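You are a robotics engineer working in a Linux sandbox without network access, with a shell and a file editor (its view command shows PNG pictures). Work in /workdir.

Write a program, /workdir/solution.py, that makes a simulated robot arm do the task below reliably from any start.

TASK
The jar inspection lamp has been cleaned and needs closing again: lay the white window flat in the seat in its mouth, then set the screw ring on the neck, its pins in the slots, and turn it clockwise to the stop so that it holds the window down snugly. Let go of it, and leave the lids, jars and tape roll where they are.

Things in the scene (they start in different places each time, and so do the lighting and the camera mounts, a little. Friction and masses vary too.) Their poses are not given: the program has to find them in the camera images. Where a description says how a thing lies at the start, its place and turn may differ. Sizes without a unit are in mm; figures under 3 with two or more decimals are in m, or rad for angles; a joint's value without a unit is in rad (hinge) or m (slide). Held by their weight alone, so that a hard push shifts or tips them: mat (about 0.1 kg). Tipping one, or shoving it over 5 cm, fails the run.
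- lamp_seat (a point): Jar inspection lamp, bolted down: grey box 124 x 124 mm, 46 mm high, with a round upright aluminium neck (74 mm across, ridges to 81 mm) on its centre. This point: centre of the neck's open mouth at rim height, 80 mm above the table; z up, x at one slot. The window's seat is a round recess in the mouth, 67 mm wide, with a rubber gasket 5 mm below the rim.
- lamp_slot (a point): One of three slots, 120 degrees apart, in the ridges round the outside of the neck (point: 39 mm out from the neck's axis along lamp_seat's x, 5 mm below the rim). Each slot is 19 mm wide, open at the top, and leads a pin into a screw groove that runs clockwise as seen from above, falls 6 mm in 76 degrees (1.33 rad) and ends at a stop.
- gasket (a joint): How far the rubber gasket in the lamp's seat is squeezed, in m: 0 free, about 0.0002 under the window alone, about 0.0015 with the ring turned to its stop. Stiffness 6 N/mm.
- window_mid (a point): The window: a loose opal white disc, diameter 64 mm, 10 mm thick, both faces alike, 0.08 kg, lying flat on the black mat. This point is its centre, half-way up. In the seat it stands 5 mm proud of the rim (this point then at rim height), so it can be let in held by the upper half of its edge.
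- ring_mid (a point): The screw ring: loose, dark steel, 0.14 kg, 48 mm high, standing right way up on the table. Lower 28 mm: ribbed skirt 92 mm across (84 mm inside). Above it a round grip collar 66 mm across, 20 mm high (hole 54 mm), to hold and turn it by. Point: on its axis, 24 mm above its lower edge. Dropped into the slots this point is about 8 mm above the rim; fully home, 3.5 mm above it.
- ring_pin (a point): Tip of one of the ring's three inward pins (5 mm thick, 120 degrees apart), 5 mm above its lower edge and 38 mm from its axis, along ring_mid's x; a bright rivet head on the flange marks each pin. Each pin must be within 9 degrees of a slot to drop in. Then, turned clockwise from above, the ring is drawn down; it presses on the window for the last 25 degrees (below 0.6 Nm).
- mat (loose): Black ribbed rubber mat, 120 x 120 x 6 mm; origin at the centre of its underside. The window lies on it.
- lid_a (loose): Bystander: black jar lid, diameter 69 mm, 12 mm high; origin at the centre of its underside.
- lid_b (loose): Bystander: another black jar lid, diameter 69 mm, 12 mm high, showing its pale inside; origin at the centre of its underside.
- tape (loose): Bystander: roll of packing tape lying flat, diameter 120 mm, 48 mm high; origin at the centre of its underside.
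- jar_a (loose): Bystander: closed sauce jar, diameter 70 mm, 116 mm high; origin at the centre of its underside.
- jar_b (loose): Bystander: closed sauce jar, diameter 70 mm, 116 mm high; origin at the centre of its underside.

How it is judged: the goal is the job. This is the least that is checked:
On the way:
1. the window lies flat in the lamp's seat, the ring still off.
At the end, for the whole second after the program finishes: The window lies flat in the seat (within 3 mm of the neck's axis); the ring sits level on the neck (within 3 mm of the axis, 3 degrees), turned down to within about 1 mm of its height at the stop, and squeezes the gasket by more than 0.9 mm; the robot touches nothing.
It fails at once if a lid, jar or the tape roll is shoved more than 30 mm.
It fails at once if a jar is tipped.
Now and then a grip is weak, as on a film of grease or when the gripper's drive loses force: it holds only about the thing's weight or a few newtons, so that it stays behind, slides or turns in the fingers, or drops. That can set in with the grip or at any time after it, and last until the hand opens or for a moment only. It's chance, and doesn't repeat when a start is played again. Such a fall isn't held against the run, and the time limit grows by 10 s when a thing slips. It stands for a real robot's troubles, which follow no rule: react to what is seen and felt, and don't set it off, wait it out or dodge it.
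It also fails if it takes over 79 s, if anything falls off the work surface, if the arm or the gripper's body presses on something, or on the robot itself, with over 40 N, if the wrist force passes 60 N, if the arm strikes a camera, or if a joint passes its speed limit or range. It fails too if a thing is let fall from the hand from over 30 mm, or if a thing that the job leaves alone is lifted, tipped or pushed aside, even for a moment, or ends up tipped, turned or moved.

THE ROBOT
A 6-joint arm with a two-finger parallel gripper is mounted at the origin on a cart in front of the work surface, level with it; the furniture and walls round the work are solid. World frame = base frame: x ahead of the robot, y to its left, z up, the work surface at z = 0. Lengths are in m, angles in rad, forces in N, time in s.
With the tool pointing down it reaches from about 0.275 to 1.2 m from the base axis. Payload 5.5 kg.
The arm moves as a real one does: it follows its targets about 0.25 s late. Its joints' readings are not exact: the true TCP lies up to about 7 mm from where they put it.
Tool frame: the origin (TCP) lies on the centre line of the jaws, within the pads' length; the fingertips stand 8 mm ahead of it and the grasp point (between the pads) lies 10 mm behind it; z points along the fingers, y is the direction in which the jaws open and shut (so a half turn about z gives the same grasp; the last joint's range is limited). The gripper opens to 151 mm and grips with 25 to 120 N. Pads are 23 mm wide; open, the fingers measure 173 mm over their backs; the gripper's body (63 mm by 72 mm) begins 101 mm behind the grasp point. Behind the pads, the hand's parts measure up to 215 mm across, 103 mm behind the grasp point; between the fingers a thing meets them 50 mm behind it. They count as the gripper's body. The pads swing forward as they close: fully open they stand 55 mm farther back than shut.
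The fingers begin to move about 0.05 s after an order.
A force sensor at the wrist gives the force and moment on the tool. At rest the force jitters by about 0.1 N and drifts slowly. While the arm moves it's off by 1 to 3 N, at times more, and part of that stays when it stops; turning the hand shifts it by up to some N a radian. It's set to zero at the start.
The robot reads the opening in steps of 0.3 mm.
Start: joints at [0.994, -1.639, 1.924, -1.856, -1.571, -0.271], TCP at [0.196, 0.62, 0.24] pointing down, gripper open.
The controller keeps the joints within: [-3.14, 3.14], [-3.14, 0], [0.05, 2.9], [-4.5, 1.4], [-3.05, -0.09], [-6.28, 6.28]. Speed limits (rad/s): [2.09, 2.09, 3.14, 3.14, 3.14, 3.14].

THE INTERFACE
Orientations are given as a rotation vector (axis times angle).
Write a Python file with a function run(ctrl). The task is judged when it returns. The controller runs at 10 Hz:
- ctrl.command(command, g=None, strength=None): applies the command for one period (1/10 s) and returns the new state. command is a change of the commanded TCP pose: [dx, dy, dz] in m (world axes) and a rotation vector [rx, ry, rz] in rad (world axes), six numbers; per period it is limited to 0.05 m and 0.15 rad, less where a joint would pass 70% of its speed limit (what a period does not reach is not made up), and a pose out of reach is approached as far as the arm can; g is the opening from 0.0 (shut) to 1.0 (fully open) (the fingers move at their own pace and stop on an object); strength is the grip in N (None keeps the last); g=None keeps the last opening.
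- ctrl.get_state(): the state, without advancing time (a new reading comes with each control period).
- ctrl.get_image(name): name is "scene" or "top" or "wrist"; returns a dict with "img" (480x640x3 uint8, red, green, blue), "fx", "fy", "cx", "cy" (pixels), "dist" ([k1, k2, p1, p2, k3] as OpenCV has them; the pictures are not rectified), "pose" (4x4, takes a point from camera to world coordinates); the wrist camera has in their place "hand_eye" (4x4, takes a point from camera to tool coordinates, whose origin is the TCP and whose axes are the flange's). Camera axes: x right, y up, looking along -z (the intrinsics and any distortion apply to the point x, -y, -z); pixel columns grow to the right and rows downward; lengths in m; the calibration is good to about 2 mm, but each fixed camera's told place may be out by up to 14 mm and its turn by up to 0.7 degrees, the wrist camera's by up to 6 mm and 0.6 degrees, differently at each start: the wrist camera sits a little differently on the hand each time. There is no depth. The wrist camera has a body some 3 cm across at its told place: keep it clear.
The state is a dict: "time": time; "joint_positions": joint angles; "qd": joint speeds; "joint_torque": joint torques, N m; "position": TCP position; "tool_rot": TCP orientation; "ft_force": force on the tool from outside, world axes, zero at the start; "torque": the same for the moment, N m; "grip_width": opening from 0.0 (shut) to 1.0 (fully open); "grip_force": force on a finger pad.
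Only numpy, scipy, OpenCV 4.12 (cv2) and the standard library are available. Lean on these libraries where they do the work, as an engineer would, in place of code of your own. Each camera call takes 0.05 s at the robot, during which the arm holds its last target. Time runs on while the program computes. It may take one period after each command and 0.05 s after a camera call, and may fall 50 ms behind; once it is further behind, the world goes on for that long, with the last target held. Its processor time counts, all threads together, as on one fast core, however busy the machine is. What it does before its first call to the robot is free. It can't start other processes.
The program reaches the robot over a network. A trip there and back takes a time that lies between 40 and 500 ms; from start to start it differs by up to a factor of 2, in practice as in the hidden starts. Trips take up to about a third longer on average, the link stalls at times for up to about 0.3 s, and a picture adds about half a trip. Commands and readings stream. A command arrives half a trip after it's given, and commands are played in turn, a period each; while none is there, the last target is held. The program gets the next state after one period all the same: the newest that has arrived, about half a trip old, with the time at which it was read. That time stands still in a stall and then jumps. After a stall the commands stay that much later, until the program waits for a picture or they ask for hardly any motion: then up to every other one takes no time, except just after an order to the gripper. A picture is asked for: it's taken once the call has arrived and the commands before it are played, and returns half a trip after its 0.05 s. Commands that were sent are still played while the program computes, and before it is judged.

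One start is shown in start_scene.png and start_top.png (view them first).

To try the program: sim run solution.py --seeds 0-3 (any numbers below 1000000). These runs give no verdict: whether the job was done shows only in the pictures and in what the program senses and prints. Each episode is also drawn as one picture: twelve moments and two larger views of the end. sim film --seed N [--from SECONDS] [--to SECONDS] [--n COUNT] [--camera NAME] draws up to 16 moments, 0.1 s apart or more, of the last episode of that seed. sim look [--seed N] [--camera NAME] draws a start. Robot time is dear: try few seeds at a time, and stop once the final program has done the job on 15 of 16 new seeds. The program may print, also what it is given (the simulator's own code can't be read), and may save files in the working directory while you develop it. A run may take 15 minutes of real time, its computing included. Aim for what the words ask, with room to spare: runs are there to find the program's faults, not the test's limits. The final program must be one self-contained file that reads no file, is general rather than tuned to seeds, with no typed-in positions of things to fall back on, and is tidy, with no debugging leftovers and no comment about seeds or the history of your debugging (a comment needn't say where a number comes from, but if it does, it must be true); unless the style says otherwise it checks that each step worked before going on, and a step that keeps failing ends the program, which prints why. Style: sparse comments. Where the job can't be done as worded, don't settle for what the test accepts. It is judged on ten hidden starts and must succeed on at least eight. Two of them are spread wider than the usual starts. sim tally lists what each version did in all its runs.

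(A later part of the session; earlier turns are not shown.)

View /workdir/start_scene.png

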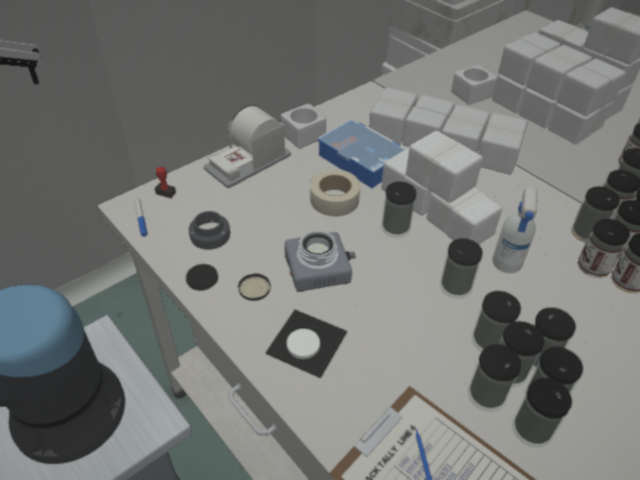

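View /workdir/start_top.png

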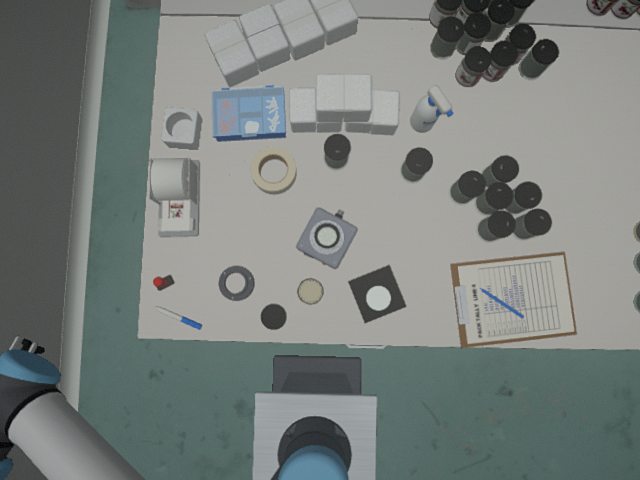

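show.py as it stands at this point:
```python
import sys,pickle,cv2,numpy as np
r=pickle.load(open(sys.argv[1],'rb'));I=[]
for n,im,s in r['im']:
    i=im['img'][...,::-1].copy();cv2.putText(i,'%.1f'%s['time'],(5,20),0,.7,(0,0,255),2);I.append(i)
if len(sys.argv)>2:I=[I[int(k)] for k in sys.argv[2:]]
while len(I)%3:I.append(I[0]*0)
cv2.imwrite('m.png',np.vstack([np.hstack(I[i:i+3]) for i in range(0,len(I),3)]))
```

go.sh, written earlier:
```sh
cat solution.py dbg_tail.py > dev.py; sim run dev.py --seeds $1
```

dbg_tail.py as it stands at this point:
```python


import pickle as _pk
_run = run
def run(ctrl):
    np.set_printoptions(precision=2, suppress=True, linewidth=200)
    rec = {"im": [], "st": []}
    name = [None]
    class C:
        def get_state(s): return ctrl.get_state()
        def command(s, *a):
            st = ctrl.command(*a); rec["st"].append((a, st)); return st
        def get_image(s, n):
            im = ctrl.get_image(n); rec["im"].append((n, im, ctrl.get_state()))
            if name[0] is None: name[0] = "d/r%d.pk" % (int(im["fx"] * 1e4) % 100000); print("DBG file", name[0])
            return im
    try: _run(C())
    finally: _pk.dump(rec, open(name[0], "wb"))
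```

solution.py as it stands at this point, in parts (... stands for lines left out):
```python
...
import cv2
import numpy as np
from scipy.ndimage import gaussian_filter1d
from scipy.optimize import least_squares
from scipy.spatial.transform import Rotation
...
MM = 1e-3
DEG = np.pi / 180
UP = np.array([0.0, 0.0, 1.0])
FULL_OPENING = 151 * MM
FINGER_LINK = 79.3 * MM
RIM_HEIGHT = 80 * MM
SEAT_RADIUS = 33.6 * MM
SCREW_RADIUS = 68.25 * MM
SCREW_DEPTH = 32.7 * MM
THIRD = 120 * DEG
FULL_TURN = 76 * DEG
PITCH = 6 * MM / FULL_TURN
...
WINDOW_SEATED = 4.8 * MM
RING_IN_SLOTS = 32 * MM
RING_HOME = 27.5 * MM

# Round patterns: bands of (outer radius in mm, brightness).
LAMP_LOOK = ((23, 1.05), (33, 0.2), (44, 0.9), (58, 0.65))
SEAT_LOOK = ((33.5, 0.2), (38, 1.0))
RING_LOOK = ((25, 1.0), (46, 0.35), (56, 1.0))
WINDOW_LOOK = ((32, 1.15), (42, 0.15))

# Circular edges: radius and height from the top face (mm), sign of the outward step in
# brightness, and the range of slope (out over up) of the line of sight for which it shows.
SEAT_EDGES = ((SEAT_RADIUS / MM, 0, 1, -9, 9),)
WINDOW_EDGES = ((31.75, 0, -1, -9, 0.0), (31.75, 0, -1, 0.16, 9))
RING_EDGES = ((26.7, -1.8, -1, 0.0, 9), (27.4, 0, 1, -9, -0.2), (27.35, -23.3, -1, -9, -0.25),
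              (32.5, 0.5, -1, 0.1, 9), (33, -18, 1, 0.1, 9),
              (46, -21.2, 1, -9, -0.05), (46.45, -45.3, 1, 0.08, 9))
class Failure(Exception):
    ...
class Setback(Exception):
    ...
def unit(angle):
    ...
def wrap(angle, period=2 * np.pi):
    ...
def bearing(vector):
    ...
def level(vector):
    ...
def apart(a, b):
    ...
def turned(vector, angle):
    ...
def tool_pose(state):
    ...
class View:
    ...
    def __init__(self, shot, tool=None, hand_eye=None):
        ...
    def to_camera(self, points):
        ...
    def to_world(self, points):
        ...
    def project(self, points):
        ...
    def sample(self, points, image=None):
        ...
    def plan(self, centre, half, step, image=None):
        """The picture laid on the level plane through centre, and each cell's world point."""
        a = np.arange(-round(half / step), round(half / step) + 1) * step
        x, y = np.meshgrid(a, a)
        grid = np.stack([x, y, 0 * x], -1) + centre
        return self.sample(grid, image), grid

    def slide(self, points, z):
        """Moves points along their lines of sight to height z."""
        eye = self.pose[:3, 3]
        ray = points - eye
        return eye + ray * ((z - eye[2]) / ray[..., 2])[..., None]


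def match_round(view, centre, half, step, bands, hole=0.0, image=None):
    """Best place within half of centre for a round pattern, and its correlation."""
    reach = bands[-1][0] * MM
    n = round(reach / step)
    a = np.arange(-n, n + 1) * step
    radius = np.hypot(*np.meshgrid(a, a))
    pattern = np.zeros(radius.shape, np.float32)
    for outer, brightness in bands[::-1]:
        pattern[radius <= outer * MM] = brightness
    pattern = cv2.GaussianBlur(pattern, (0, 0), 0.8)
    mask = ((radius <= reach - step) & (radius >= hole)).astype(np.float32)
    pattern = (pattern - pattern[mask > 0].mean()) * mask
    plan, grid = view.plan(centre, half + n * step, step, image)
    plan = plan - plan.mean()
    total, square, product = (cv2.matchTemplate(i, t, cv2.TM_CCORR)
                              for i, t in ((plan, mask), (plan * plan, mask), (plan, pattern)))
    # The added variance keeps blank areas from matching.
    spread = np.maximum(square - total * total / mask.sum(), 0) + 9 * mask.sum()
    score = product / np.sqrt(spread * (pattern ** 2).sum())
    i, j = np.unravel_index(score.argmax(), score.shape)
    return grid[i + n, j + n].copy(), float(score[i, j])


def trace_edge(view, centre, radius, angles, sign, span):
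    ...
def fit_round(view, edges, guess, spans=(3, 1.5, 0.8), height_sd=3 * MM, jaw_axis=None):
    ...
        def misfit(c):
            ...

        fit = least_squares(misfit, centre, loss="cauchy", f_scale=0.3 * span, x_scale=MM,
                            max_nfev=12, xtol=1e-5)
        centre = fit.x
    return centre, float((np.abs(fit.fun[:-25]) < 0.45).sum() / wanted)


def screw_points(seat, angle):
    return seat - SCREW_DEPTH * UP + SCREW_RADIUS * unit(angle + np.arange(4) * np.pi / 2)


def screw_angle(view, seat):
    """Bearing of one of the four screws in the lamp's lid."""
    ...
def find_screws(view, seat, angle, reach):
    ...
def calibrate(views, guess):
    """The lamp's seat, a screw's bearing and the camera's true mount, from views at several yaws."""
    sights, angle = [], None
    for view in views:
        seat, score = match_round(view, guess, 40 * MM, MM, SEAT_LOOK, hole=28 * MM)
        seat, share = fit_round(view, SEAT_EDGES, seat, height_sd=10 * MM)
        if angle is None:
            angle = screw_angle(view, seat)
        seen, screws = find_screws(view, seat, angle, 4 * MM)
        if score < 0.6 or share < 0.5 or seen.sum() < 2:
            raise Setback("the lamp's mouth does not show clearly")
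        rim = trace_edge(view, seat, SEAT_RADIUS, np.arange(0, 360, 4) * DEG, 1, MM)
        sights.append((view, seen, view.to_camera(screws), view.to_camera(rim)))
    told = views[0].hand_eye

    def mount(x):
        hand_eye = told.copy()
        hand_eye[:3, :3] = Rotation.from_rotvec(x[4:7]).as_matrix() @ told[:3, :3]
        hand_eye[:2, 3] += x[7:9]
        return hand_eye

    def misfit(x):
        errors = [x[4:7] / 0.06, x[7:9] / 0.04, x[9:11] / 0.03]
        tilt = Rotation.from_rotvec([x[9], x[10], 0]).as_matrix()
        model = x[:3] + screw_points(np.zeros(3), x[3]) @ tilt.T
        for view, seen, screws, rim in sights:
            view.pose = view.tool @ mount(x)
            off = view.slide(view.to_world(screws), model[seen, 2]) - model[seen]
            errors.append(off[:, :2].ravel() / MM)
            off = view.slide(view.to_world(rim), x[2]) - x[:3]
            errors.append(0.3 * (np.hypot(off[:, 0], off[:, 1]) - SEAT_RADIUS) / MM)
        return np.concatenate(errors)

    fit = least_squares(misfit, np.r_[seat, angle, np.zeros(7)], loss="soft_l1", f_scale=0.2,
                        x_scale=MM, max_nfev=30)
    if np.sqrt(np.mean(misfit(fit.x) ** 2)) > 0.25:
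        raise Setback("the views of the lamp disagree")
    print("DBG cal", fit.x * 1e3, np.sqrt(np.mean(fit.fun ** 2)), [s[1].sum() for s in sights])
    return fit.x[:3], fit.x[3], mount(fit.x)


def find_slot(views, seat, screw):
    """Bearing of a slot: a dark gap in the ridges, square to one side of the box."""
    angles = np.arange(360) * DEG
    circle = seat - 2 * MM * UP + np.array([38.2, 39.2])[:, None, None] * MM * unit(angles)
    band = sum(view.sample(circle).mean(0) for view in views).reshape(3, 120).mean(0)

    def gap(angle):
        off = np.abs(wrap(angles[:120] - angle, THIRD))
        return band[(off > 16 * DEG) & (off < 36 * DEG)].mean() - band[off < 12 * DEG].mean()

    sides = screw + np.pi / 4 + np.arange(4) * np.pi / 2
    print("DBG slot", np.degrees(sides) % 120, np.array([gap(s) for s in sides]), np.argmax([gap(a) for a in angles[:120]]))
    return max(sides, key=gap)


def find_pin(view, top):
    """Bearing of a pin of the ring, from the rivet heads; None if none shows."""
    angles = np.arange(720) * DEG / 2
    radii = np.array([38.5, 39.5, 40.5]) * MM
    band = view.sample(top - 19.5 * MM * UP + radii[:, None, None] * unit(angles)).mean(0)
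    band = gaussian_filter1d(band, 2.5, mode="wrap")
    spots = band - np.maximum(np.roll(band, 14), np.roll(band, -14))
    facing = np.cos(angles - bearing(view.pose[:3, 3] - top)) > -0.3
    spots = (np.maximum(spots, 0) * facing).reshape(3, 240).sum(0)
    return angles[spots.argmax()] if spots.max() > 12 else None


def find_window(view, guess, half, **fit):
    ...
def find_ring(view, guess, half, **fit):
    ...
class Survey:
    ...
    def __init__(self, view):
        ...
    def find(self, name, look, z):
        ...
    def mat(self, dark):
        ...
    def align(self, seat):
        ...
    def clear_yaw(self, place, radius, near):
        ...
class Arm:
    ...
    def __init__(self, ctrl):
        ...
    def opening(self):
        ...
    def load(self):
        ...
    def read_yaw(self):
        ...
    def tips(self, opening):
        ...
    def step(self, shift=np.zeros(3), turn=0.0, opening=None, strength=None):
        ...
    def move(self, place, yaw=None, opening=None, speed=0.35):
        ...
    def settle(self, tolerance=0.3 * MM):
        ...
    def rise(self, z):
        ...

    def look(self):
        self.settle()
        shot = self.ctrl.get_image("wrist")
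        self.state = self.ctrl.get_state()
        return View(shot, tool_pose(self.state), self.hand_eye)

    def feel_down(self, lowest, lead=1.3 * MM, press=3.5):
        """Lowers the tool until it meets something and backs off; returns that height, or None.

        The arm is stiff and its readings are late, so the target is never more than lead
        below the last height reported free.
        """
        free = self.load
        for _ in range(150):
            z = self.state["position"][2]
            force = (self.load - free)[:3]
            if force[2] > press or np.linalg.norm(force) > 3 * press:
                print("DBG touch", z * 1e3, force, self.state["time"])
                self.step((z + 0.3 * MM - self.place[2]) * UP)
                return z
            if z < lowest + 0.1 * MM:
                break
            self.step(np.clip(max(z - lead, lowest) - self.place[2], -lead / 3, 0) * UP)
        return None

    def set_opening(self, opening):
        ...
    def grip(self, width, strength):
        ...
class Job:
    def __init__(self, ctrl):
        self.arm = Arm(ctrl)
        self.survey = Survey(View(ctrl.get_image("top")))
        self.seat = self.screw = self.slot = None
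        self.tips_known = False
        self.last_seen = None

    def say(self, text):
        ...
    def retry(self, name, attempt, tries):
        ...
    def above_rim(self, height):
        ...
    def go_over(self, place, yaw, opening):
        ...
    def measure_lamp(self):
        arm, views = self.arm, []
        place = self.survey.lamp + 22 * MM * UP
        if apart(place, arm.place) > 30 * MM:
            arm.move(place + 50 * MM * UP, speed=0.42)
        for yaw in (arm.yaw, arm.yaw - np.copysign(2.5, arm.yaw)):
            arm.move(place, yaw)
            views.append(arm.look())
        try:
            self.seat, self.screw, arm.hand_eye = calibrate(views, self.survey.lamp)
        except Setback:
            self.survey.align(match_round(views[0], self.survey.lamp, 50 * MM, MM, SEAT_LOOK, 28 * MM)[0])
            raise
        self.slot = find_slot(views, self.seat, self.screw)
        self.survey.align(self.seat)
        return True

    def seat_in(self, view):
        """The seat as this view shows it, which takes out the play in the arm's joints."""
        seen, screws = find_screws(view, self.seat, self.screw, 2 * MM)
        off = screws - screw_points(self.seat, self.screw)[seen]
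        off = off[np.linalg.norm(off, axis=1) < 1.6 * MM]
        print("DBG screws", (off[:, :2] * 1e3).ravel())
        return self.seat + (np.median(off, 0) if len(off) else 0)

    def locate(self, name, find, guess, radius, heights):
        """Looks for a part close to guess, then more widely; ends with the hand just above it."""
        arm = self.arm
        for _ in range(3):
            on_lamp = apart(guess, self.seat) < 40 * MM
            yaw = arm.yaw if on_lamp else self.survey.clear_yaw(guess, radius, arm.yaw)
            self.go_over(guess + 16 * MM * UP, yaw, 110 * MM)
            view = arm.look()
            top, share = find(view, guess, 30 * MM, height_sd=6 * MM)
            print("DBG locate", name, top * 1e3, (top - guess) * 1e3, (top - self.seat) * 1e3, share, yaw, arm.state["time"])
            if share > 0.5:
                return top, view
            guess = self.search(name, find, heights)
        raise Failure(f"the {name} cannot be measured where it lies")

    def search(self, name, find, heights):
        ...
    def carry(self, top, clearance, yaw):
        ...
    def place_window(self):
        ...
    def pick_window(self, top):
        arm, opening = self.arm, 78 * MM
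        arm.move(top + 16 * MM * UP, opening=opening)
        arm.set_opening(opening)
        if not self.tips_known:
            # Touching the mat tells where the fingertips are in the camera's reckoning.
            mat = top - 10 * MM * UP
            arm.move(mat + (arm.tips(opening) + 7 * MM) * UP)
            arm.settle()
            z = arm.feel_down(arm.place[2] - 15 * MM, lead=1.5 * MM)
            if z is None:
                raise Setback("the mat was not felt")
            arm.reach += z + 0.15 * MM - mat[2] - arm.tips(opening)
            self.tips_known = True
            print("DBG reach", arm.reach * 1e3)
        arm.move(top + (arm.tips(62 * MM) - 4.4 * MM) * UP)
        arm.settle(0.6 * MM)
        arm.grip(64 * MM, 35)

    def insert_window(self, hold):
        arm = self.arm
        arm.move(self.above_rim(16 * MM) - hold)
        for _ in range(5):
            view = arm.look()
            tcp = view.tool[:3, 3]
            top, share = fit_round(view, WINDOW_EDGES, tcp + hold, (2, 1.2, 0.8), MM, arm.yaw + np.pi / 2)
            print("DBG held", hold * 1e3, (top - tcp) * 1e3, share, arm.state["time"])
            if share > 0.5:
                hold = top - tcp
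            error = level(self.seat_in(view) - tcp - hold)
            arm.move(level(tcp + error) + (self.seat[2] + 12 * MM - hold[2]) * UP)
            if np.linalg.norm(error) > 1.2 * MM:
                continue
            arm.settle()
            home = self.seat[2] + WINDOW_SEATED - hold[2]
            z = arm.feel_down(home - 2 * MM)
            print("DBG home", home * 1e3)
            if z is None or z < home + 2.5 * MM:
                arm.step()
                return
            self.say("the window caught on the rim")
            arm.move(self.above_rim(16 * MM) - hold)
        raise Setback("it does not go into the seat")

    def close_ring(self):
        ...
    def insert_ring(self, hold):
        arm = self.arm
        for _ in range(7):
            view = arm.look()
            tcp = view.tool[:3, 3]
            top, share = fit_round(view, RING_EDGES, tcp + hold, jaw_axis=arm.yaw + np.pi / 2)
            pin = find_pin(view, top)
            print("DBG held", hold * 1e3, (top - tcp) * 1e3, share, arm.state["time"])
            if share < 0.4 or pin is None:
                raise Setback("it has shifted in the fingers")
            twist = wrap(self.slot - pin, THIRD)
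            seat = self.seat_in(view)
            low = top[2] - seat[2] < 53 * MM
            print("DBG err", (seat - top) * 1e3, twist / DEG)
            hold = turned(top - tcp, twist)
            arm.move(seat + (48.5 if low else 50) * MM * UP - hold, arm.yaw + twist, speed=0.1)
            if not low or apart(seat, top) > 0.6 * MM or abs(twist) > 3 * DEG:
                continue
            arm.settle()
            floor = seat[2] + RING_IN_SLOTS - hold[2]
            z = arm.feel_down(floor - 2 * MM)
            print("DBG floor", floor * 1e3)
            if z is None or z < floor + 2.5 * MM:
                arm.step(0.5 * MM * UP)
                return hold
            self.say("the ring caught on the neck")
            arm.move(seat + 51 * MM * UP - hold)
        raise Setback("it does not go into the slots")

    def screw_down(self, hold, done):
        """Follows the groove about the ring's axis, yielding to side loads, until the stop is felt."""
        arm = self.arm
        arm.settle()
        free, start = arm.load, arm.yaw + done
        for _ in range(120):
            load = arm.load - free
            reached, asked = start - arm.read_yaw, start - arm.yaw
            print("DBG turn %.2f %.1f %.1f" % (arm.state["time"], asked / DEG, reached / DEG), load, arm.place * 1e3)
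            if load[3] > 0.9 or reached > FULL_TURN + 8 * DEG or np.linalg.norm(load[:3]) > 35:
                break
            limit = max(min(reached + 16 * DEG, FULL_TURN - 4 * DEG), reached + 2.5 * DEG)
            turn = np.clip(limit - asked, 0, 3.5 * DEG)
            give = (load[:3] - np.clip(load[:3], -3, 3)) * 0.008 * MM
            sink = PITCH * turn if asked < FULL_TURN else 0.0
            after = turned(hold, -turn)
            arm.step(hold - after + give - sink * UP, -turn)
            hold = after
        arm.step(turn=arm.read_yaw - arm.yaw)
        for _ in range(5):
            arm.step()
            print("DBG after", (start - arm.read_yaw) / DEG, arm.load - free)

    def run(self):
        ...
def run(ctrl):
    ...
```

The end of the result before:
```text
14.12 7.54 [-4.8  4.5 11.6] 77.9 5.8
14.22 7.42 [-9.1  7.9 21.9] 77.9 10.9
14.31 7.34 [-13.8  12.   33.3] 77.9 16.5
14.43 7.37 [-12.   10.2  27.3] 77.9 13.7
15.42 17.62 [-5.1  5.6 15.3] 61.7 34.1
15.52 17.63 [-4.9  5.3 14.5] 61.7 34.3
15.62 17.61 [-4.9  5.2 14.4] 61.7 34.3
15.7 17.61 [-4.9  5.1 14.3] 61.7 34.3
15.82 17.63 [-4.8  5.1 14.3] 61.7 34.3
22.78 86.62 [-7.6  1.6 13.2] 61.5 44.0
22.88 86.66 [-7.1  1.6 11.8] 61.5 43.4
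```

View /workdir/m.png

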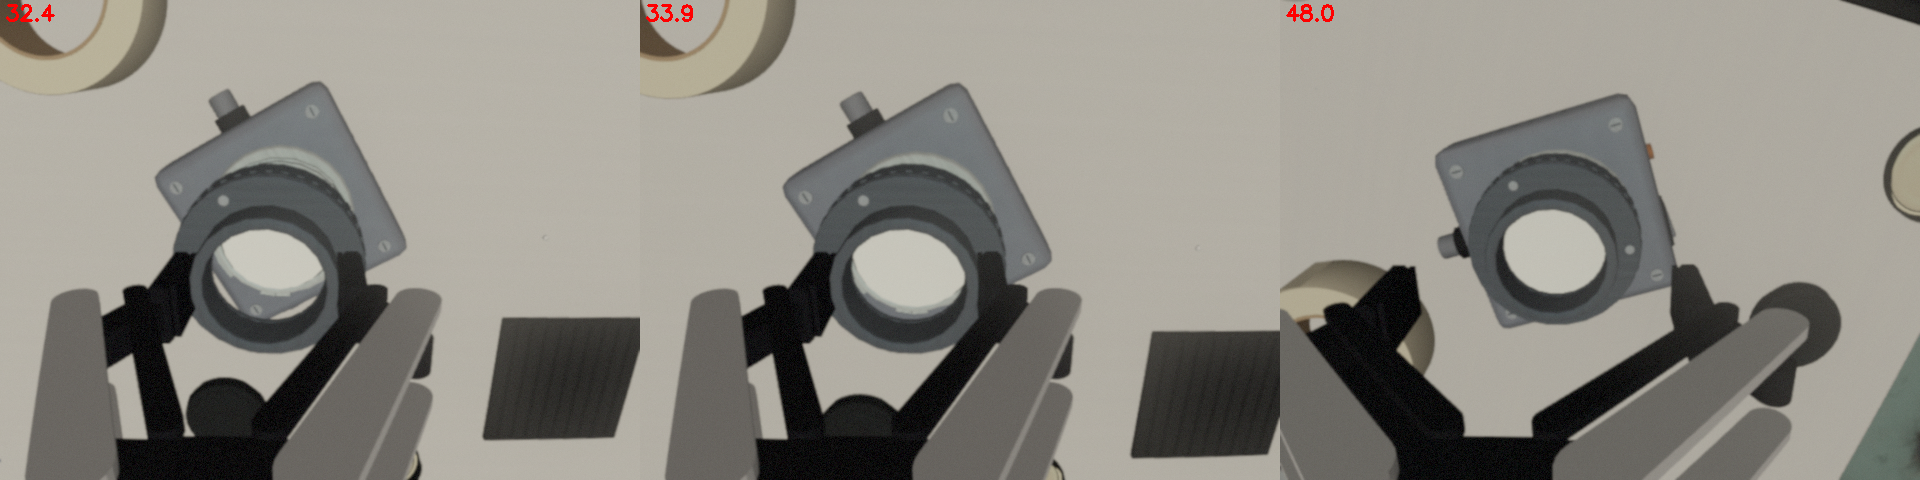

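```bash
cd /workdir; python3 - <<'E'
s=open('solution.py').read()
def R(a,b):
    global s
    assert a in s,a
    s=s.replace(a,b)
R("lead=1.3 * MM, press=3.5","lead=1.2 * MM, press=3.5")
R(", lead=1.5 * MM)",")")
R("""            z = arm.feel_down(floor - 2 * MM)
""","""            z = arm.feel_down(floor + 8 * MM, stop=False)
            if z is None:
                # The pins are in the slots now, with a clear way down to the groove.
                arm.move(level(arm.place) + (floor + 2 * MM) * UP)
                z = arm.feel_down(floor - 2.5 * MM, free=free)
""")
R("""            floor = seat[2] + RING_IN_SLOTS - hold[2]
""","""            floor, free = seat[2] + RING_IN_SLOTS - hold[2], arm.load
""")
R("z = arm.feel_down(floor + 8 * MM, stop=False)","z = arm.feel_down(floor + 9 * MM)")
R("def feel_down(self, lowest, lead=1.2 * MM, press=3.5):","def feel_down(self, lowest, free=None, lead=1.2 * MM, press=3.5):")
R("        free = self.load\n        for _ in range(150)","        free = self.load if free is None else free\n        for _ in range(150)")
R("""            if z < lowest + 0.1 * MM:
                break
            self.step(np.clip(max(z - lead, lowest) - self.place[2], -lead / 3, 0) * UP)""","""            if z < lowest:
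                break
            self.step(np.clip(z - lead - self.place[2], -lead / 3, 0) * UP)""")
R("(48.5 if low else 50)","(48 if low else 50)")
R("""            print("DBG turn %.2f %.1f %.1f" % (arm.state["time"], asked / DEG, reached / DEG), load, arm.place * 1e3)
""","""            if _ % 8 == 7: print("DBG turn %.2f %.1f %.1f" % (arm.state["time"], asked / DEG, reached / DEG), load)
""")
R("load[3] > 0.9","load[3] > 0.8")
R("reached + 2.5 * DEG","reached + 2.2 * DEG")
R("FULL_TURN - 4 * DEG), reached","FULL_TURN - 3 * DEG), reached")
R("""        for _ in range(5):
            arm.step()
            print("DBG after", (start - arm.read_yaw) / DEG, arm.load - free)
""","""        for _ in range(3):
            arm.step()
        print("DBG after", reached / DEG, load, arm.load - free)
""")
open('solution.py','w').write(s)
E
sh go.sh 2-5
```

```text
seed 2: ran (50.18 s, 0.1 s of it while the program computed)
  peaks (forces smoothed over 0.04 s; joint_speed as a share of its limit): {'wrist_N': 23.89, 'joint_speed': 0.44}
  printed:
    DBG file d/r53133.pk
    DBG cal [556.31 -21.55  82.11 288.17   3.15   0.65   0.29   5.86  -0.28   0.81  -2.4 ] 0.056834960798938856 [np.int64(3), np.int64(4)]
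    DBG slot [61.51 31.51  1.51 91.51] [-31.98  24.98 -33.49  42.13] 92
      7.2 s  measuring the lamp: done
    DBG locate window [ 504.59 -268.6    17.69] [-0.72 -1.04 -0.42] [ -51.72 -247.04  -64.42] 1.0 -1.3089969389957472 10.55
    DBG touch 7.9993205858274825 [-3.61  2.87  8.01] 14.35
    DBG reach 10.712438766973218
    DBG grip 61.74077586206897 34.49843131005764 [-5.29  4.4  13.55 -0.01] 15.85
    DBG held [ 0.  0. -0.] [-0.05  0.17 -1.05] 1.0 19.2167
    DBG screws [ 0.2  0.4  0.  -0.2  0.   0. ]
    DBG touch 86.925802174436 [-1.66  0.16  4.08] 23.625
    DBG home 87.96737207330652
    DBG locate window [556.33 -21.29  85.83] [ 0.02  0.26 -1.09] [0.02 0.26 3.71] 1.0 -1.3089969389957472 25.6
    DBG screws [0.2 0.2 0.  0. ]
     25.6 s  seating the window: done
    DBG locate ring [538.08 225.84  50.11] [-0.23 -1.6   0.  ] [-18.23 247.4  -32.  ] 0.9876160990712074 -1.3089969389957472 28.6417
    DBG ring -6.488978326256409 -31.999511732422977
    DBG grip 64.25510610079577 48.51881935443089 [-0.1  -0.05  6.99 -0.  ] 30.3333
    DBG held [ 0.    0.   12.48] [ 0.12 -0.09 12.03] 0.9330855018587361 33.7833
    DBG screws [-0.2  0.   0.   0. ]
    DBG err [ -0.11   0.03 -72.43] 0.011021673743593533
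    DBG held [ 0.12 -0.09 12.03] [ 0.12 -0.07 11.94] 0.9516728624535316 35.3583
    DBG screws [ 0.   0.2  0.  -0.2  0.   0. ]
    DBG err [  0.23  -0.08 -49.79] 0.011021673743593533
    DBG touch 101.63080030528765 [-1.37  0.42  5.17] 41.2833
    DBG floor 102.17627508011958
    DBG turn 42.77 21.8 9.2 [-0.21  0.19 -0.14  0.01]
    DBG turn 43.58 45.8 32.7 [ 0.21 -0.5   0.62  0.  ]
    DBG turn 44.38 65.9 53.4 [0.14 0.22 4.71 0.02]
    DBG turn 45.18 73.8 72.3 [ 0.   -0.06  9.69  0.05]
    DBG turn 45.98 77.2 75.3 [ 0.25 -0.03  8.15  0.07]
    DBG after 77.36328883509296 [-2.32 -0.58  8.11  0.88] [-1.75 -1.09  5.9   1.61]
    DBG locate ring [556.   -21.77 110.25] [-0.31 -0.21  0.64] [-0.31 -0.21 28.14] 0.92 -2.772110357231401 48.8
    DBG ring 76.51102167374361 28.136872901843677
     48.8 s  closing the ring: done
seed 3: ran (46.68 s, 0.12 s of it while the program computed)
  peaks (forces smoothed over 0.04 s; joint_speed as a share of its limit): {'wrist_N': 21.65, 'joint_speed': 0.5}
  printed:
    DBG file d/r53133.pk
    DBG cal [540.49 -27.96  84.75 880.97  -4.18   4.39   0.09   0.35  -0.34  -0.86  -2.54] 0.04686225935369719 [np.int64(3), np.int64(2)]
    DBG slot [95.48 65.48 35.48  5.48] [-32.14  20.97 -43.62  56.54] 7
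      6.7 s  measuring the lamp: done
    DBG locate window [ 590.54 -284.06   20.88] [-0.96  1.9   0.13] [  50.04 -256.1   -63.87] 1.0 -0.2617993877991494 10.0583
    DBG touch 8.43973205756606 [-3.26  2.78  7.46] 14.85
    DBG reach 7.959960781127293
    DBG grip 63.13762599469496 10.471870601177216 [ 0.08 -0.64 -1.14 -0.01] 16.6583
    DBG held [0.   0.   2.75] [-0.49  0.11  2.56] 1.0 19.725
    DBG screws [0. 0. 0. 0.]
    DBG touch 85.95524563640042 [0.38 0.84 4.44] 23.625
    DBG home 86.99363498682004
    DBG locate window [540.13 -27.92  88.42] [-0.36  0.04 -1.13] [-0.36  0.04  3.67] 0.9901960784313726 -0.2617993877991494 25.2417
    DBG screws [ 0.   0.   0.4  0.4 -0.2  0. ]
     25.2 s  seating the window: done
    DBG locate ring [524.94 125.21  52.34] [-0.55  3.17 -0.41] [-15.55 153.17 -32.41] 0.9936507936507937 1.2217304763960306 28.45
    DBG ring 11.476127818088651 -32.409820437358
    DBG grip 64.25510610079577 48.146162259508856 [-0.33  0.15  8.96  0.  ] 29.9583
    DBG held [ 0.    0.   15.23] [ 0.12 -0.   14.66] 0.9356060606060606 32.8083
    DBG screws [ 0.   0.  -0.2  0. ]
    DBG err [ -0.1   -0.06 -72.29] -1.5238721819113283
    DBG held [ 0.12 -0.   14.66] [ 0.07 -0.03 14.54] 0.9429657794676806 34.2083
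    DBG screws [0.  0.2]
    DBG err [  0.28   0.17 -49.79] -0.023872181911319946
    DBG touch 101.30140266252933 [-0.92  0.32  5.37] 39.225
    DBG floor 102.21424377546384
    DBG turn 40.62 24.5 12.2 [-1.28 -0.02 -0.5   0.01]
    DBG turn 41.42 52.0 39.8 [-0.75 -1.73 -0.29 -0.  ]
    DBG turn 42.22 73.0 67.5 [-0.03 -0.19  7.32  0.03]
    DBG turn 43.02 76.3 74.5 [-2.52  0.63  9.66  0.13]
    DBG after 75.9630326815315 [-5.08  1.1  11.23  1.  ] [-4.58  0.44  9.07  1.19]
    DBG locate ring [540.45 -27.94 112.16] [-0.05  0.02 -0.09] [-0.05  0.02 27.41] 0.987460815047022 0.06920842698071819 45.3333
    DBG ring 76.47612781808868 27.412136543551387
     45.3 s  closing the ring: done
seed 4: ran (16.39 s, 0.06 s of it while the program computed)
  peaks (forces smoothed over 0.04 s; joint_speed as a share of its limit): {'wrist_N': 1.77, 'joint_speed': 0.44}
  printed:
    DBG file d/r53133.pk
      7.0 s  measuring the lamp: the lamp's mouth does not show clearly
     11.2 s  measuring the lamp: the lamp's mouth does not show clearly
     15.0 s  measuring the lamp: the lamp's mouth does not show clearly
    Stopped: measuring the lamp did not work in 3 tries
seed 5: ran (45.67 s, 0.06 s of it while the program computed)
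  peaks (forces smoothed over 0.04 s; joint_speed as a share of its limit): {'wrist_N': 22.89, 'joint_speed': 0.44}
  printed:
    DBG file d/r53133.pk
    DBG cal [605.44  29.42  79.96 521.32   0.47  -0.71   0.12  -2.31  -1.11   0.01  -3.54] 0.055212756634290615 [np.int64(4), np.int64(4)]
    DBG slot [ 74.87  44.87  14.87 104.87] [-31.41  28.19 -42.48  48.3 ] 106
      7.0 s  measuring the lamp: done
    DBG locate window [439.17 142.36  15.65] [-4.27 -1.06 -0.31] [-166.27  112.94  -64.31] 1.0 -1.2217304763960306 9.8583
    DBG touch 7.6901368765920335 [-3.18 -0.19  6.14] 12.6583
    DBG reach 12.441363906933331
    DBG grip 61.74077586206897 34.1966836899519 [-6.28 -0.3  14.49 -0.05] 14.05
    DBG held [ 0.    0.   -1.73] [-0.14 -0.13 -2.41] 0.971830985915493 16.9667
    DBG screws [ 0.2  0.2  0.8 -0.2  0.   0.   0.2  0. ]
    DBG touch 87.26060942207228 [-1.43 -0.03  4.16] 20.6583
    DBG home 87.16615216984086
    DBG locate window [605.63  29.6   84.77] [0.19 0.18 0.01] [0.19 0.18 4.81] 1.0 -1.2217304763960304 22.4167
    DBG screws [0.2 0.2 0.2 0.  0.  0.  0.2 0. ]
     22.4 s  seating the window: done
    DBG locate ring [ 532.82 -188.89   47.42] [-0.62 -5.31 -0.53] [ -72.62 -218.31  -32.53] 0.9967637540453075 -1.2217304763960306 25.2583
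    DBG ring 104.36964935155751 -32.533146218895034
    DBG grip 64.25510610079577 49.26458017447658 [ 0.23  0.48  8.66 -0.03] 26.8667
    DBG held [ 0.    0.   10.75] [-0.   -0.11 10.25] 0.9221789883268483 29.925
    DBG screws [0.  0.2 0.  0.2]
    DBG err [  0.12   0.33 -72.38] 0.3696493515575241
    DBG held [-0.   -0.11 10.25] [-0.   -0.05 10.04] 0.9272030651340997 31.3667
    DBG screws [0.  0.  0.  0.2]
    DBG err [  0.13  -0.2  -49.7 ] -0.13035064844244476
    DBG touch 101.14626215295768 [-0.55  0.32  3.52] 36.8667
    DBG floor 101.91531600115603
    DBG turn 38.27 21.8 8.9 [ 0.03 -0.62 -0.06  0.01]
    DBG turn 39.08 45.3 32.1 [ 0.06 -0.27  0.48  0.01]
    DBG turn 39.88 68.4 55.6 [-0.46  1.24  4.74  0.03]
    DBG turn 40.68 74.3 72.6 [-0.6   0.5   9.46  0.1 ]
    DBG turn 41.48 77.3 75.5 [-0.78  0.17  7.72  0.11]
    DBG after 77.42750284462191 [-3.22  0.21  7.17  1.16] [-2.63 -0.32  4.91  2.  ]
    DBG locate ring [605.05  29.48 108.12] [-0.38  0.06  0.66] [-0.38  0.06 28.16] 0.8980891719745223 -2.8417198644233994 44.3
    DBG ring 76.36964935155753 28.16341786222684
     44.3 s  closing the ring: done
seed 2 drawn, picture: /workdir/pics/film_11_2.png
seed 3 drawn, picture: /workdir/pics/film_11_3.png
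seed 4 drawn, picture: /workdir/pics/film_11_4.png
seed 5 drawn, picture: /workdir/pics/film_11_5.png
4 run
```

```bash
cd /workdir; cp d/r53133.pk d/last.pk; sed -i 's/int(im\["fx"\] \* 1e4)/int(im["pose"][0, 3] * 1e8)/' dbg_tail.py; sh go.sh 4 | tee o.txt; python3 show.py $(grep -o 'd/r.*pk' o.txt) 1 2 3
```

View /workdir/m.png

```text
seed 4: ran (16.39 s)
  peaks (forces smoothed over 0.04 s; joint_speed as a share of its limit): {'wrist_N': 1.76, 'joint_speed': 0.44}
  printed:
    DBG file d/r37774.pk
      7.0 s  measuring the lamp: the lamp's mouth does not show clearly
     11.2 s  measuring the lamp: the lamp's mouth does not show clearly
     15.0 s  measuring the lamp: the lamp's mouth does not show clearly
    Stopped: measuring the lamp did not work in 3 tries
seed 4 drawn, picture: /workdir/pics/film_12_4.png
1 run
```

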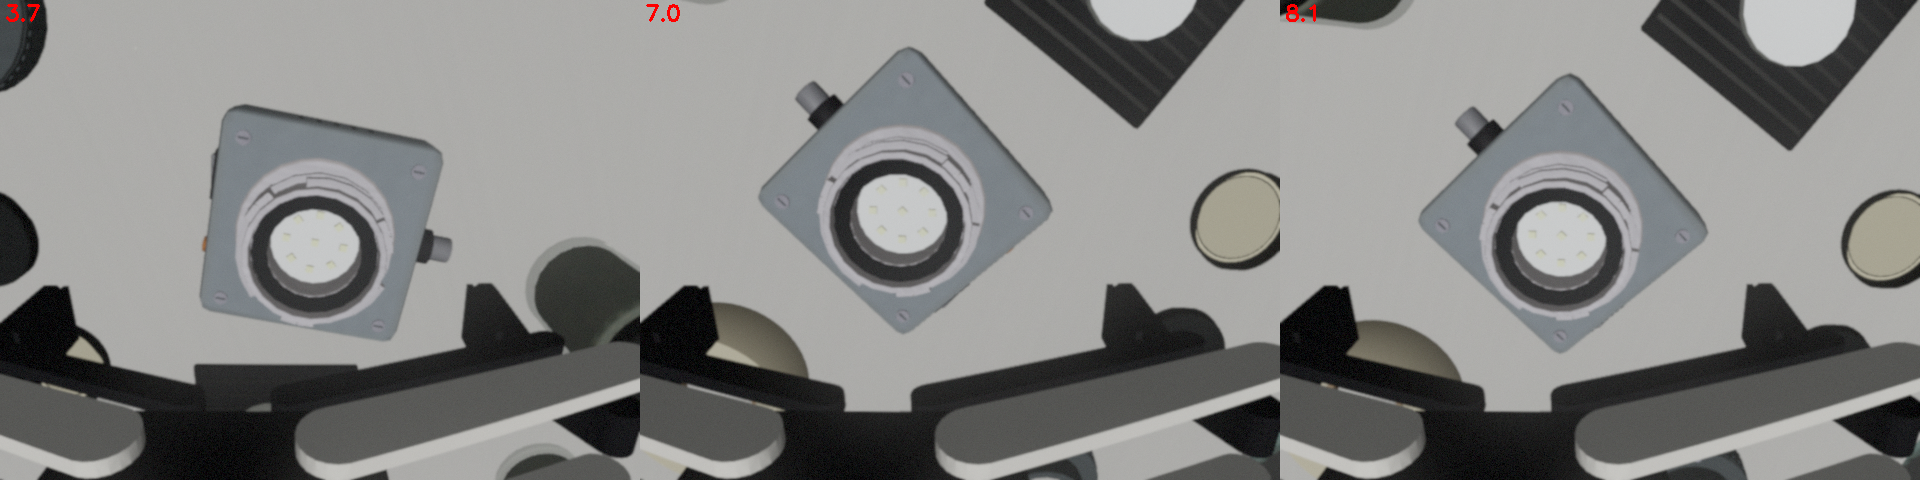

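```bash
cd /workdir; cat solution.py - dbg_tail.py > probe.py <<'E'

def run(ctrl):
    j=Job(ctrl)
    try: j.measure_lamp()
    except Setback as e: print(e)
E
sim run probe.py --seeds 10-21 > o.txt; grep -E 'file|slot|show' o.txt; grep -o 'd/r.*pk' o.txt > lampfiles.txt; echo d/r37774.pk >> lampfiles.txt; echo d/last.pk >> lampfiles.txt
python3 - <<'E'
from solution import *
import pickle
o=[]
for f in open('lampfiles.txt').read().split():
    o.append(pickle.load(open(f,'rb'))['im'][1][1]['img'][50:400,130:510,::-1])
o.append(o[0]*0)
cv2.imwrite('m.png',np.vstack([np.hstack(o[i:i+5]) for i in (0,5,10)]))
E
```

View /workdir/m.png

```text
    DBG file d/r83420.pk
    DBG slot [65.87 35.87  5.87 95.87] [-36.29  25.31 -40.94  53.08] 97
    DBG file d/r17118.pk
    DBG slot [ 57.38  27.38 117.38  87.38] [-33.73  23.3  -39.43  51.42] 89
    DBG file d/r53914.pk
    the lamp's mouth does not show clearly
    DBG file d/r23239.pk
    DBG slot [ 73.35  43.35  13.35 103.35] [-28.19  29.44 -38.98  40.64] 103
    DBG file d/r18786.pk
    DBG slot [114.43  84.43  54.43  24.43] [-32.13  20.51 -44.37  56.92] 27
    DBG file d/r76661.pk
    DBG slot [ 58.47  28.47 118.47  88.47] [-32.55  22.86 -39.16  50.41] 89
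    DBG file d/r95640.pk
    DBG slot [ 79.3  49.3  19.3 109.3] [-29.37  23.6  -36.16  44.45] 110
    DBG file d/r68253.pk
    the lamp's mouth does not show clearly
    DBG file d/r34158.pk
    DBG slot [60.78 30.78  0.78 90.78] [-39.61  24.95 -46.45  62.79] 91
    DBG file d/r62134.pk
    DBG slot [ 59.17  29.17 119.17  89.17] [-39.38  28.52 -47.23  60.13] 89
    DBG file d/r85110.pk
    DBG file d/r96908.pk
    DBG slot [61.67 31.67  1.67 91.67] [-33.08  20.9  -35.64  49.53] 91
```

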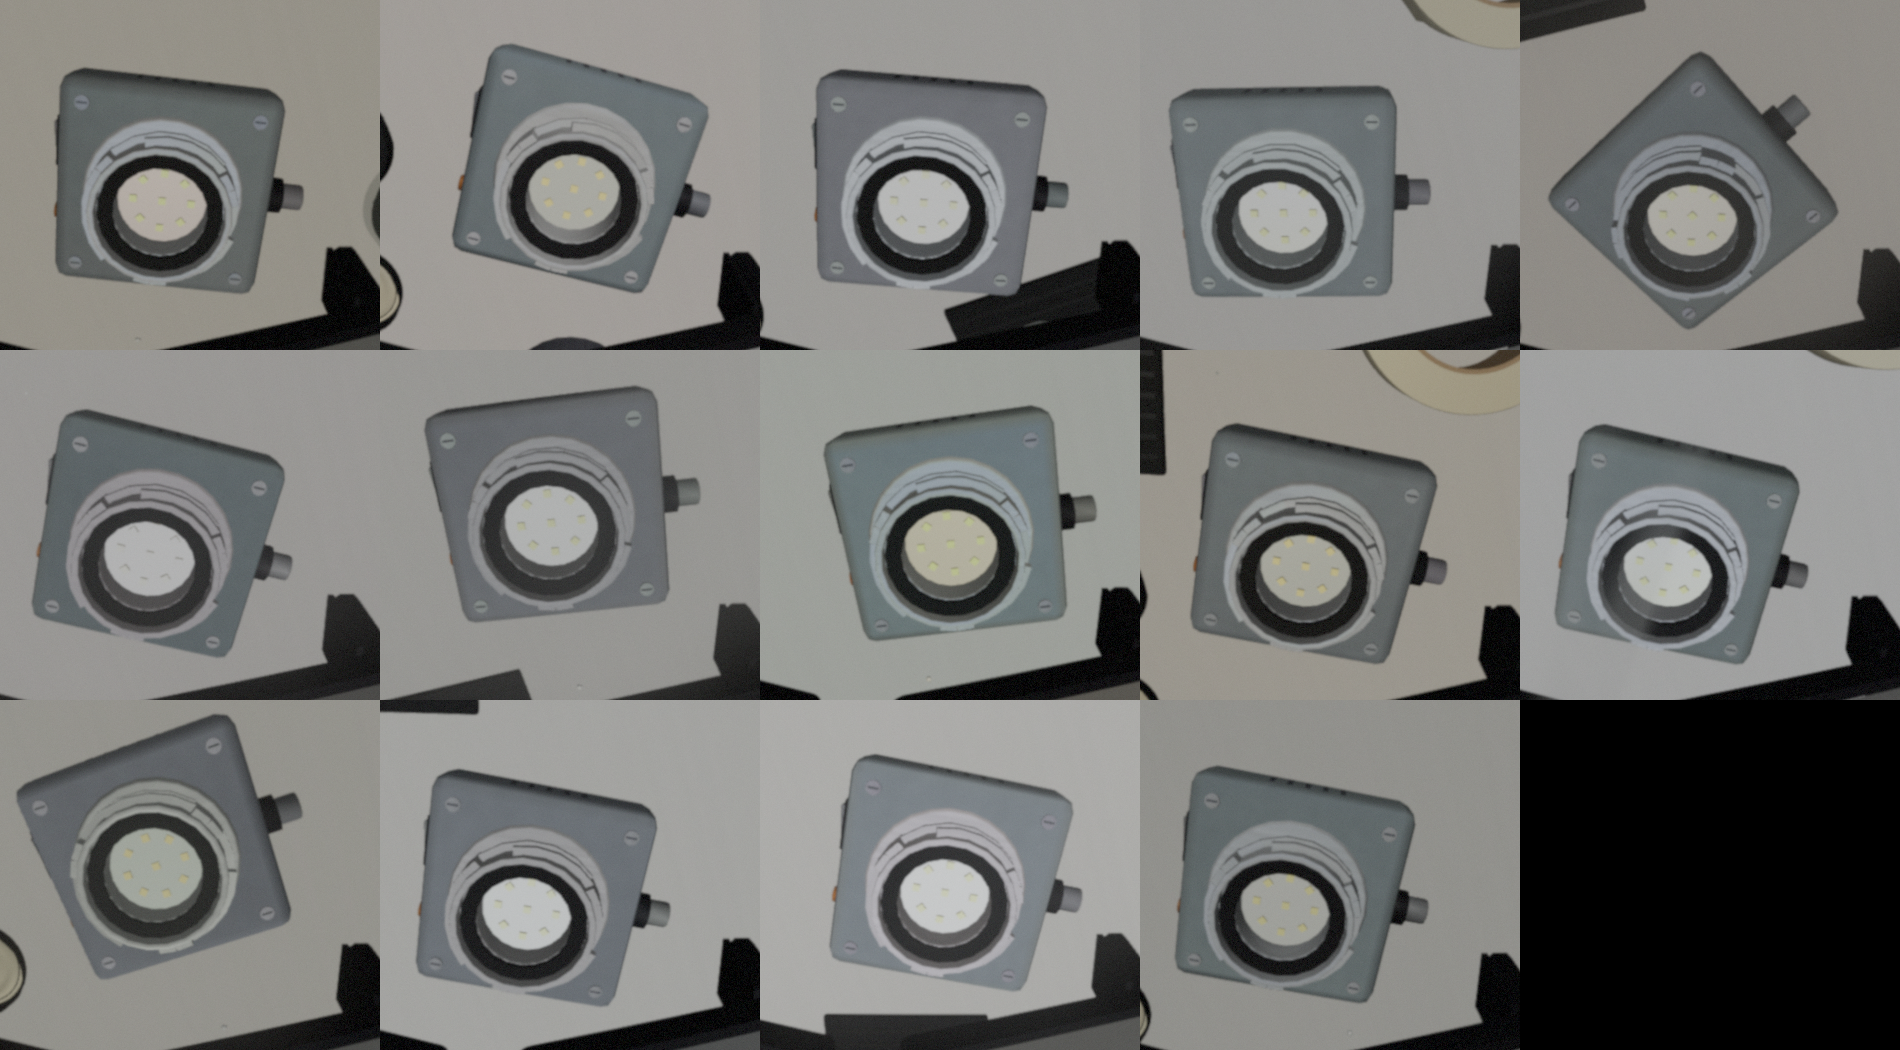

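```bash
cd /workdir; python3 - <<'E'
s=open('solution.py').read()
def R(a,b):
    global s
    assert a in s,a
    s=s.replace(a,b)
def B(a,b,n):
    global s
    i=s.index(a);j=s.index(b,i);s=s[:i]+n+s[j:]
R("hole=0.0, image=None):","hole=0.0, slit=None, image=None):")
R("""    radius = np.hypot(*np.meshgrid(a, a))
    pattern = np.zeros""","""    x, y = np.meshgrid(a, a)
    radius = np.hypot(x, y)
    pattern = np.zeros""")
R("""    pattern = cv2.GaussianBlur(pattern, (0, 0), 0.8)
""","""    if slit is not None:
        along, across = x * np.cos(slit) + y * np.sin(slit), y * np.cos(slit) - x * np.sin(slit)
        pattern[(np.abs(along) < 2.8 * MM) & (np.abs(across) < 0.6 * MM)] = -1.0
    pattern = cv2.GaussianBlur(pattern, (0, 0), max(0.8, 0.4 * MM / step))
""")
R("WINDOW_LOOK = (","SCREW_LOOK = ((3.6, 1.0), (5.4, 0.0))\nWINDOW_LOOK = (")
B("def screw_points","    told = views[0]",'''def screw_points(seat, heading):
    return seat - SCREW_DEPTH * UP + SCREW_RADIUS * unit(heading + (np.arange(4) + 0.5) * np.pi / 2)


def find_screws(view, seat, heading, reach):
    """Which of the lid's four screws show within reach of where they are expected, and where."""
    found = [match_round(view, point, reach, 0.2 * MM, SCREW_LOOK, slit=heading)
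             for point in screw_points(seat, heading)]
    seen = np.array([score > 0.6 for _, score in found])
    print("DBG sc", np.array([score for _, score in found]))
    return seen, np.array([point for point, _ in found])[seen]


def find_slot(views, seats):
    """Bearing of a slot: a sharply bounded dark gap in the ridges, repeated every third of a turn."""
    circle = np.array([38.2, 39.2])[:, None, None] * MM * unit(np.arange(360) * DEG) - 3.5 * MM * UP
    band = sum(view.sample(seat + circle).mean(0) for view, seat in zip(views, seats))
    band = band.reshape(3, 120).mean(0)

    def sector(first, last):
        return np.mean([np.roll(band, -k) for k in range(first, last + 1)], 0)

    left, right = sector(14, 21) - sector(6, 13), sector(-21, -14) - sector(-13, -6)
    score = left + right + np.minimum(left, right)
    k = score.argmax(); print("DBG slot", k, score.max(), np.roll(score, -k)[15:-15].max())
    return score.argmax() * DEG


def calibrate(views, guess):
    """The lamp's seat, the bearing of the slot square to its box, and the camera's true mount.

    The views differ by a turn of the hand, which shows where the hand's axis lies in the picture.
    """
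    seats = []
    for view in views:
        seat, score = match_round(view, guess, 45 * MM, MM, SEAT_LOOK, hole=28 * MM)
        seat, share = fit_round(view, SEAT_EDGES, seat, height_sd=10 * MM)
        if score < 0.6 or share < 0.5:
            raise Setback("the lamp's mouth does not show clearly")
        seats.append(seat)
    headings = find_slot(views, seats) + np.arange(3) * THIRD
    heading = max(headings, key=lambda h: find_screws(views[0], seats[0], h, 4 * MM)[0].sum())
    sights = []
    for view, seat in zip(views, seats):
        seen, screws = find_screws(view, seat, heading, 4 * MM)
        rim = trace_edge(view, seat, SEAT_RADIUS, np.arange(0, 360, 4) * DEG, 1, MM)
        sights.append((view, seen, view.to_camera(screws), view.to_camera(rim)))
''')
R("errors = [x[4:7] / 0.06,","errors = [x[3:4] - heading, x[4:7] / 0.06,")
R("np.r_[seat, angle, np.zeros(7)]","np.r_[seats[0], heading, np.zeros(7)]")
R("[s[1].sum() for s in sights])","[int(s[1].sum()) for s in sights], (fit.x[3] - heading) / DEG)")
B("def find_slot(views, seat, screw)","def find_pin","")
R("self.seat, self.screw, arm.hand_eye","self.seat, self.slot, arm.hand_eye")
R("        self.slot = find_slot(views, self.seat, self.screw)\n","")
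R("self.seat = self.screw = self.slot","self.seat = self.slot")
s=s.replace("self.screw,","self.slot,").replace("self.screw)","self.slot)")
open('solution.py','w').write(s)
E
cat > t_cal.py <<'E'
from solution import *
import pickle,time
np.set_printoptions(precision=2,suppress=True,linewidth=160)
for f in open('lampfiles.txt').read().split():
    r=pickle.load(open(f,'rb'))['im'];S=Survey(View(r[0][1]));V=[View(im,tool_pose(s)) for n,im,s in r[1:3]];t=time.time()
    try: calibrate(V,S.lamp)
    except Setback as e:print(e)
    print(f,time.time()-t)
E
python3 t_cal.py | tr '\n' ' ' | sed 's/DBG slot/\n/g; s/DBG cal/\n     /g; s/DBG sc//g'
```

```text

 96 128.53581 50.41815  [0.22 0.2  0.21 0.21]  [0.2  0.26 0.21 0.22]  [0.9  0.89 0.84 0.86]  [0.9  0.89 0.84 0.86]  [0.87 0.86 0.87 0.9 ] 
      [ 618.95  -30.83   80.52 5861.59   -6.39   -0.67   -0.38    5.49    3.05   -1.68   -5.03] 0.05192432016099009 [4, 4] -0.15585253741397403 d/r83420.pk 0.26050472259521484 
 87 131.13773 47.298492  [0.21 0.21 0.2  0.21]  [0.22 0.26 0.22 0.2 ]  [0.89 0.9  0.86 0.84]  [0.89 0.9  0.86 0.84]  [0.88 0.87 0.87 0.9 ] 
      [ 544.59   -1.58   80.86 5714.37    7.45    0.99    0.37    6.46   -0.5    -2.87   -4.33] 0.05704008610501974 [4, 4] 0.4095259947297277 d/r17118.pk 0.2236008644104004 
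 98 148.43527 54.677063  [0.22 0.21 0.21 0.21]  [0.23 0.26 0.21 0.23]  [0.91 0.92 0.88 0.89]  [0.91 0.92 0.88 0.89]  [0.9  0.89 0.91 0.91] 
      [ 555.58   43.42   86.43 5891.62   -5.24   -0.12   -0.06   -0.47    0.01   -0.77   -4.68] 0.05291643300405022 [4, 4] -0.4348187600999919 d/r53914.pk 0.20667362213134766 
 103 113.42023 51.924103  [0.21 0.18 0.21 0.21]  [0.21 0.18 0.21 0.22]  [0.91 0.9  0.88 0.88]  [0.91 0.9  0.88 0.88]  [0.9  0.87 0.9  0.91] 
      [ 610.76   34.34   85.82 5992.42    4.45   -4.91    0.55    2.13   -2.16   -0.5    -4.45] 0.047221456964407424 [4, 4] 0.34049308726787564 d/r23239.pk 0.17322373390197754 
 24 133.27444 55.722412  [0.9  0.89 0.83 0.89]  [0.21 0.22 0.21 0.22]  [0.21 0.31 0.22 0.21]  [0.9  0.89 0.83 0.89]  [0.88 0.88 0.91 0.9 ] 
      [607.58 -15.46  84.4  426.89  -4.32  -1.86   0.53   4.26  -1.63  -1.48  -4.5 ] 0.049569536041510535 [4, 4] 0.4589972580457932 d/r18786.pk 0.16085362434387207 
 89 116.160645 42.836  [0.21 0.22 0.21 0.21]  [0.21 0.28 0.21 0.22]  [0.89 0.89 0.85 0.86]  [0.89 0.89 0.85 0.86]  [0.89 0.84 0.88 0.89] 
      [ 595.36   30.27   85.69 5732.24   -5.03    8.53   -0.93   -0.43    4.91   -0.95   -5.39] 0.046850132394051024 [4, 4] -0.5670843004221541 d/r76661.pk 0.19200348854064941 
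 109 106.903915 44.94954  [0.22 0.21 0.21 0.22]  [0.22 0.3  0.22 0.21]  [0.91 0.91 0.88 0.88]  [0.91 0.91 0.88 0.88]  [0.89 0.85 0.9  0.92] 
      [ 584.01   -8.51   86.   6096.5     2.7     2.81   -0.14    4.19    1.62   -1.27   -4.5 ] 0.05120399922430778 [4, 4] 0.30373580233183006 d/r95640.pk 0.19002509117126465 
 110 128.7374 43.0271  [0.22 0.21 0.21 0.21]  [0.22 0.27 0.21 0.2 ]  [0.83 0.82 0.81 0.78]  [0.83 0.82 0.81 0.78]  [0.79 0.81 0.85 0.85] 
      [ 608.96  -35.67   86.56 6116.14    4.02    0.08   -0.43   -2.31    1.74   -2.21   -3.33] 0.0526614428637168 [4, 4] 0.4290633447016042 d/r68253.pk 0.25688934326171875 
 91 158.80823 45.07663  [0.22 0.2  0.21 0.21]  [0.21 0.26 0.21 0.24]  [0.9  0.91 0.85 0.87]  [0.9  0.91 0.85 0.87]  [0.9  0.87 0.92 0.92] 
      [ 568.75   20.43   87.   5773.56   -0.5     0.69    0.31    4.45   -0.68   -0.28   -3.99] 0.0506317573780707 [4, 4] -0.1995641668478213 d/r34158.pk 0.26580357551574707 
 90 147.3265 54.539  [0.25 0.22 0.24 0.24]  [0.2  0.25 0.17 0.23]  [0.91 0.88 0.81 0.86]  [0.91 0.88 0.81 0.86]  [0.89 0.87 0.91 0.91] 
      [ 570.66   41.42   83.29 5744.74    0.08   -6.57   -0.53    3.8     3.4    -0.11   -2.94] 0.04156208189945906 [4, 4] -0.8507347503257741 d/r62134.pk 0.2252941131591797 
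 1 54.76065 28.158295  [0.9  0.87 0.85 0.87]  [0.21 0.21 0.21 0.22]  [0.21 0.32 0.22 0.22]  [0.9  0.87 0.85 0.87]  [0.49 0.76 0.83 0.81] the views of the lamp disagree d/r85110.pk 0.27404356002807617 
 92 123.8571 39.408936  [0.22 0.2  0.21 0.21]  [0.2  0.24 0.21 0.23]  [0.87 0.89 0.83 0.83]  [0.87 0.89 0.83 0.83]  [0.87 0.85 0.89 0.9 ] 
      [ 603.27    9.19   84.43 5788.92    6.24   -1.36   -0.21   -0.16    0.92    0.4    -2.54] 0.0495088785802125 [4, 4] -0.3191104539721956 d/r96908.pk 0.1969282627105713 
 91 141.92416 44.979767  [0.22 0.21 0.21 0.21]  [0.21 0.26 0.21 0.19]  [0.76 0.79 0.72 0.74]  [0.76 0.79 0.72 0.74]  [0.76 0.7  0.78 0.79] 
      [ 617.91   -0.26   77.82 5782.8    -1.88    3.93    0.03    0.39    0.03    0.3    -3.39] 0.06276130583580643 [4, 4] 0.3301307444374582 d/r37774.pk 0.28298020362854004 
 92 112.906906 42.971375  [0.22 0.2  0.21 0.21]  [0.21 0.28 0.21 0.23]  [0.88 0.89 0.85 0.85]  [0.88 0.89 0.85 0.85]  [0.87 0.87 0.89 0.91] 
      [ 556.33  -21.58   82.28 5786.      5.37    0.06    0.15    5.97    0.24   -0.37   -1.81] 0.05132688852185421 [4, 4] -0.4868846782820529 d/last.pk 0.2710611820220947
```

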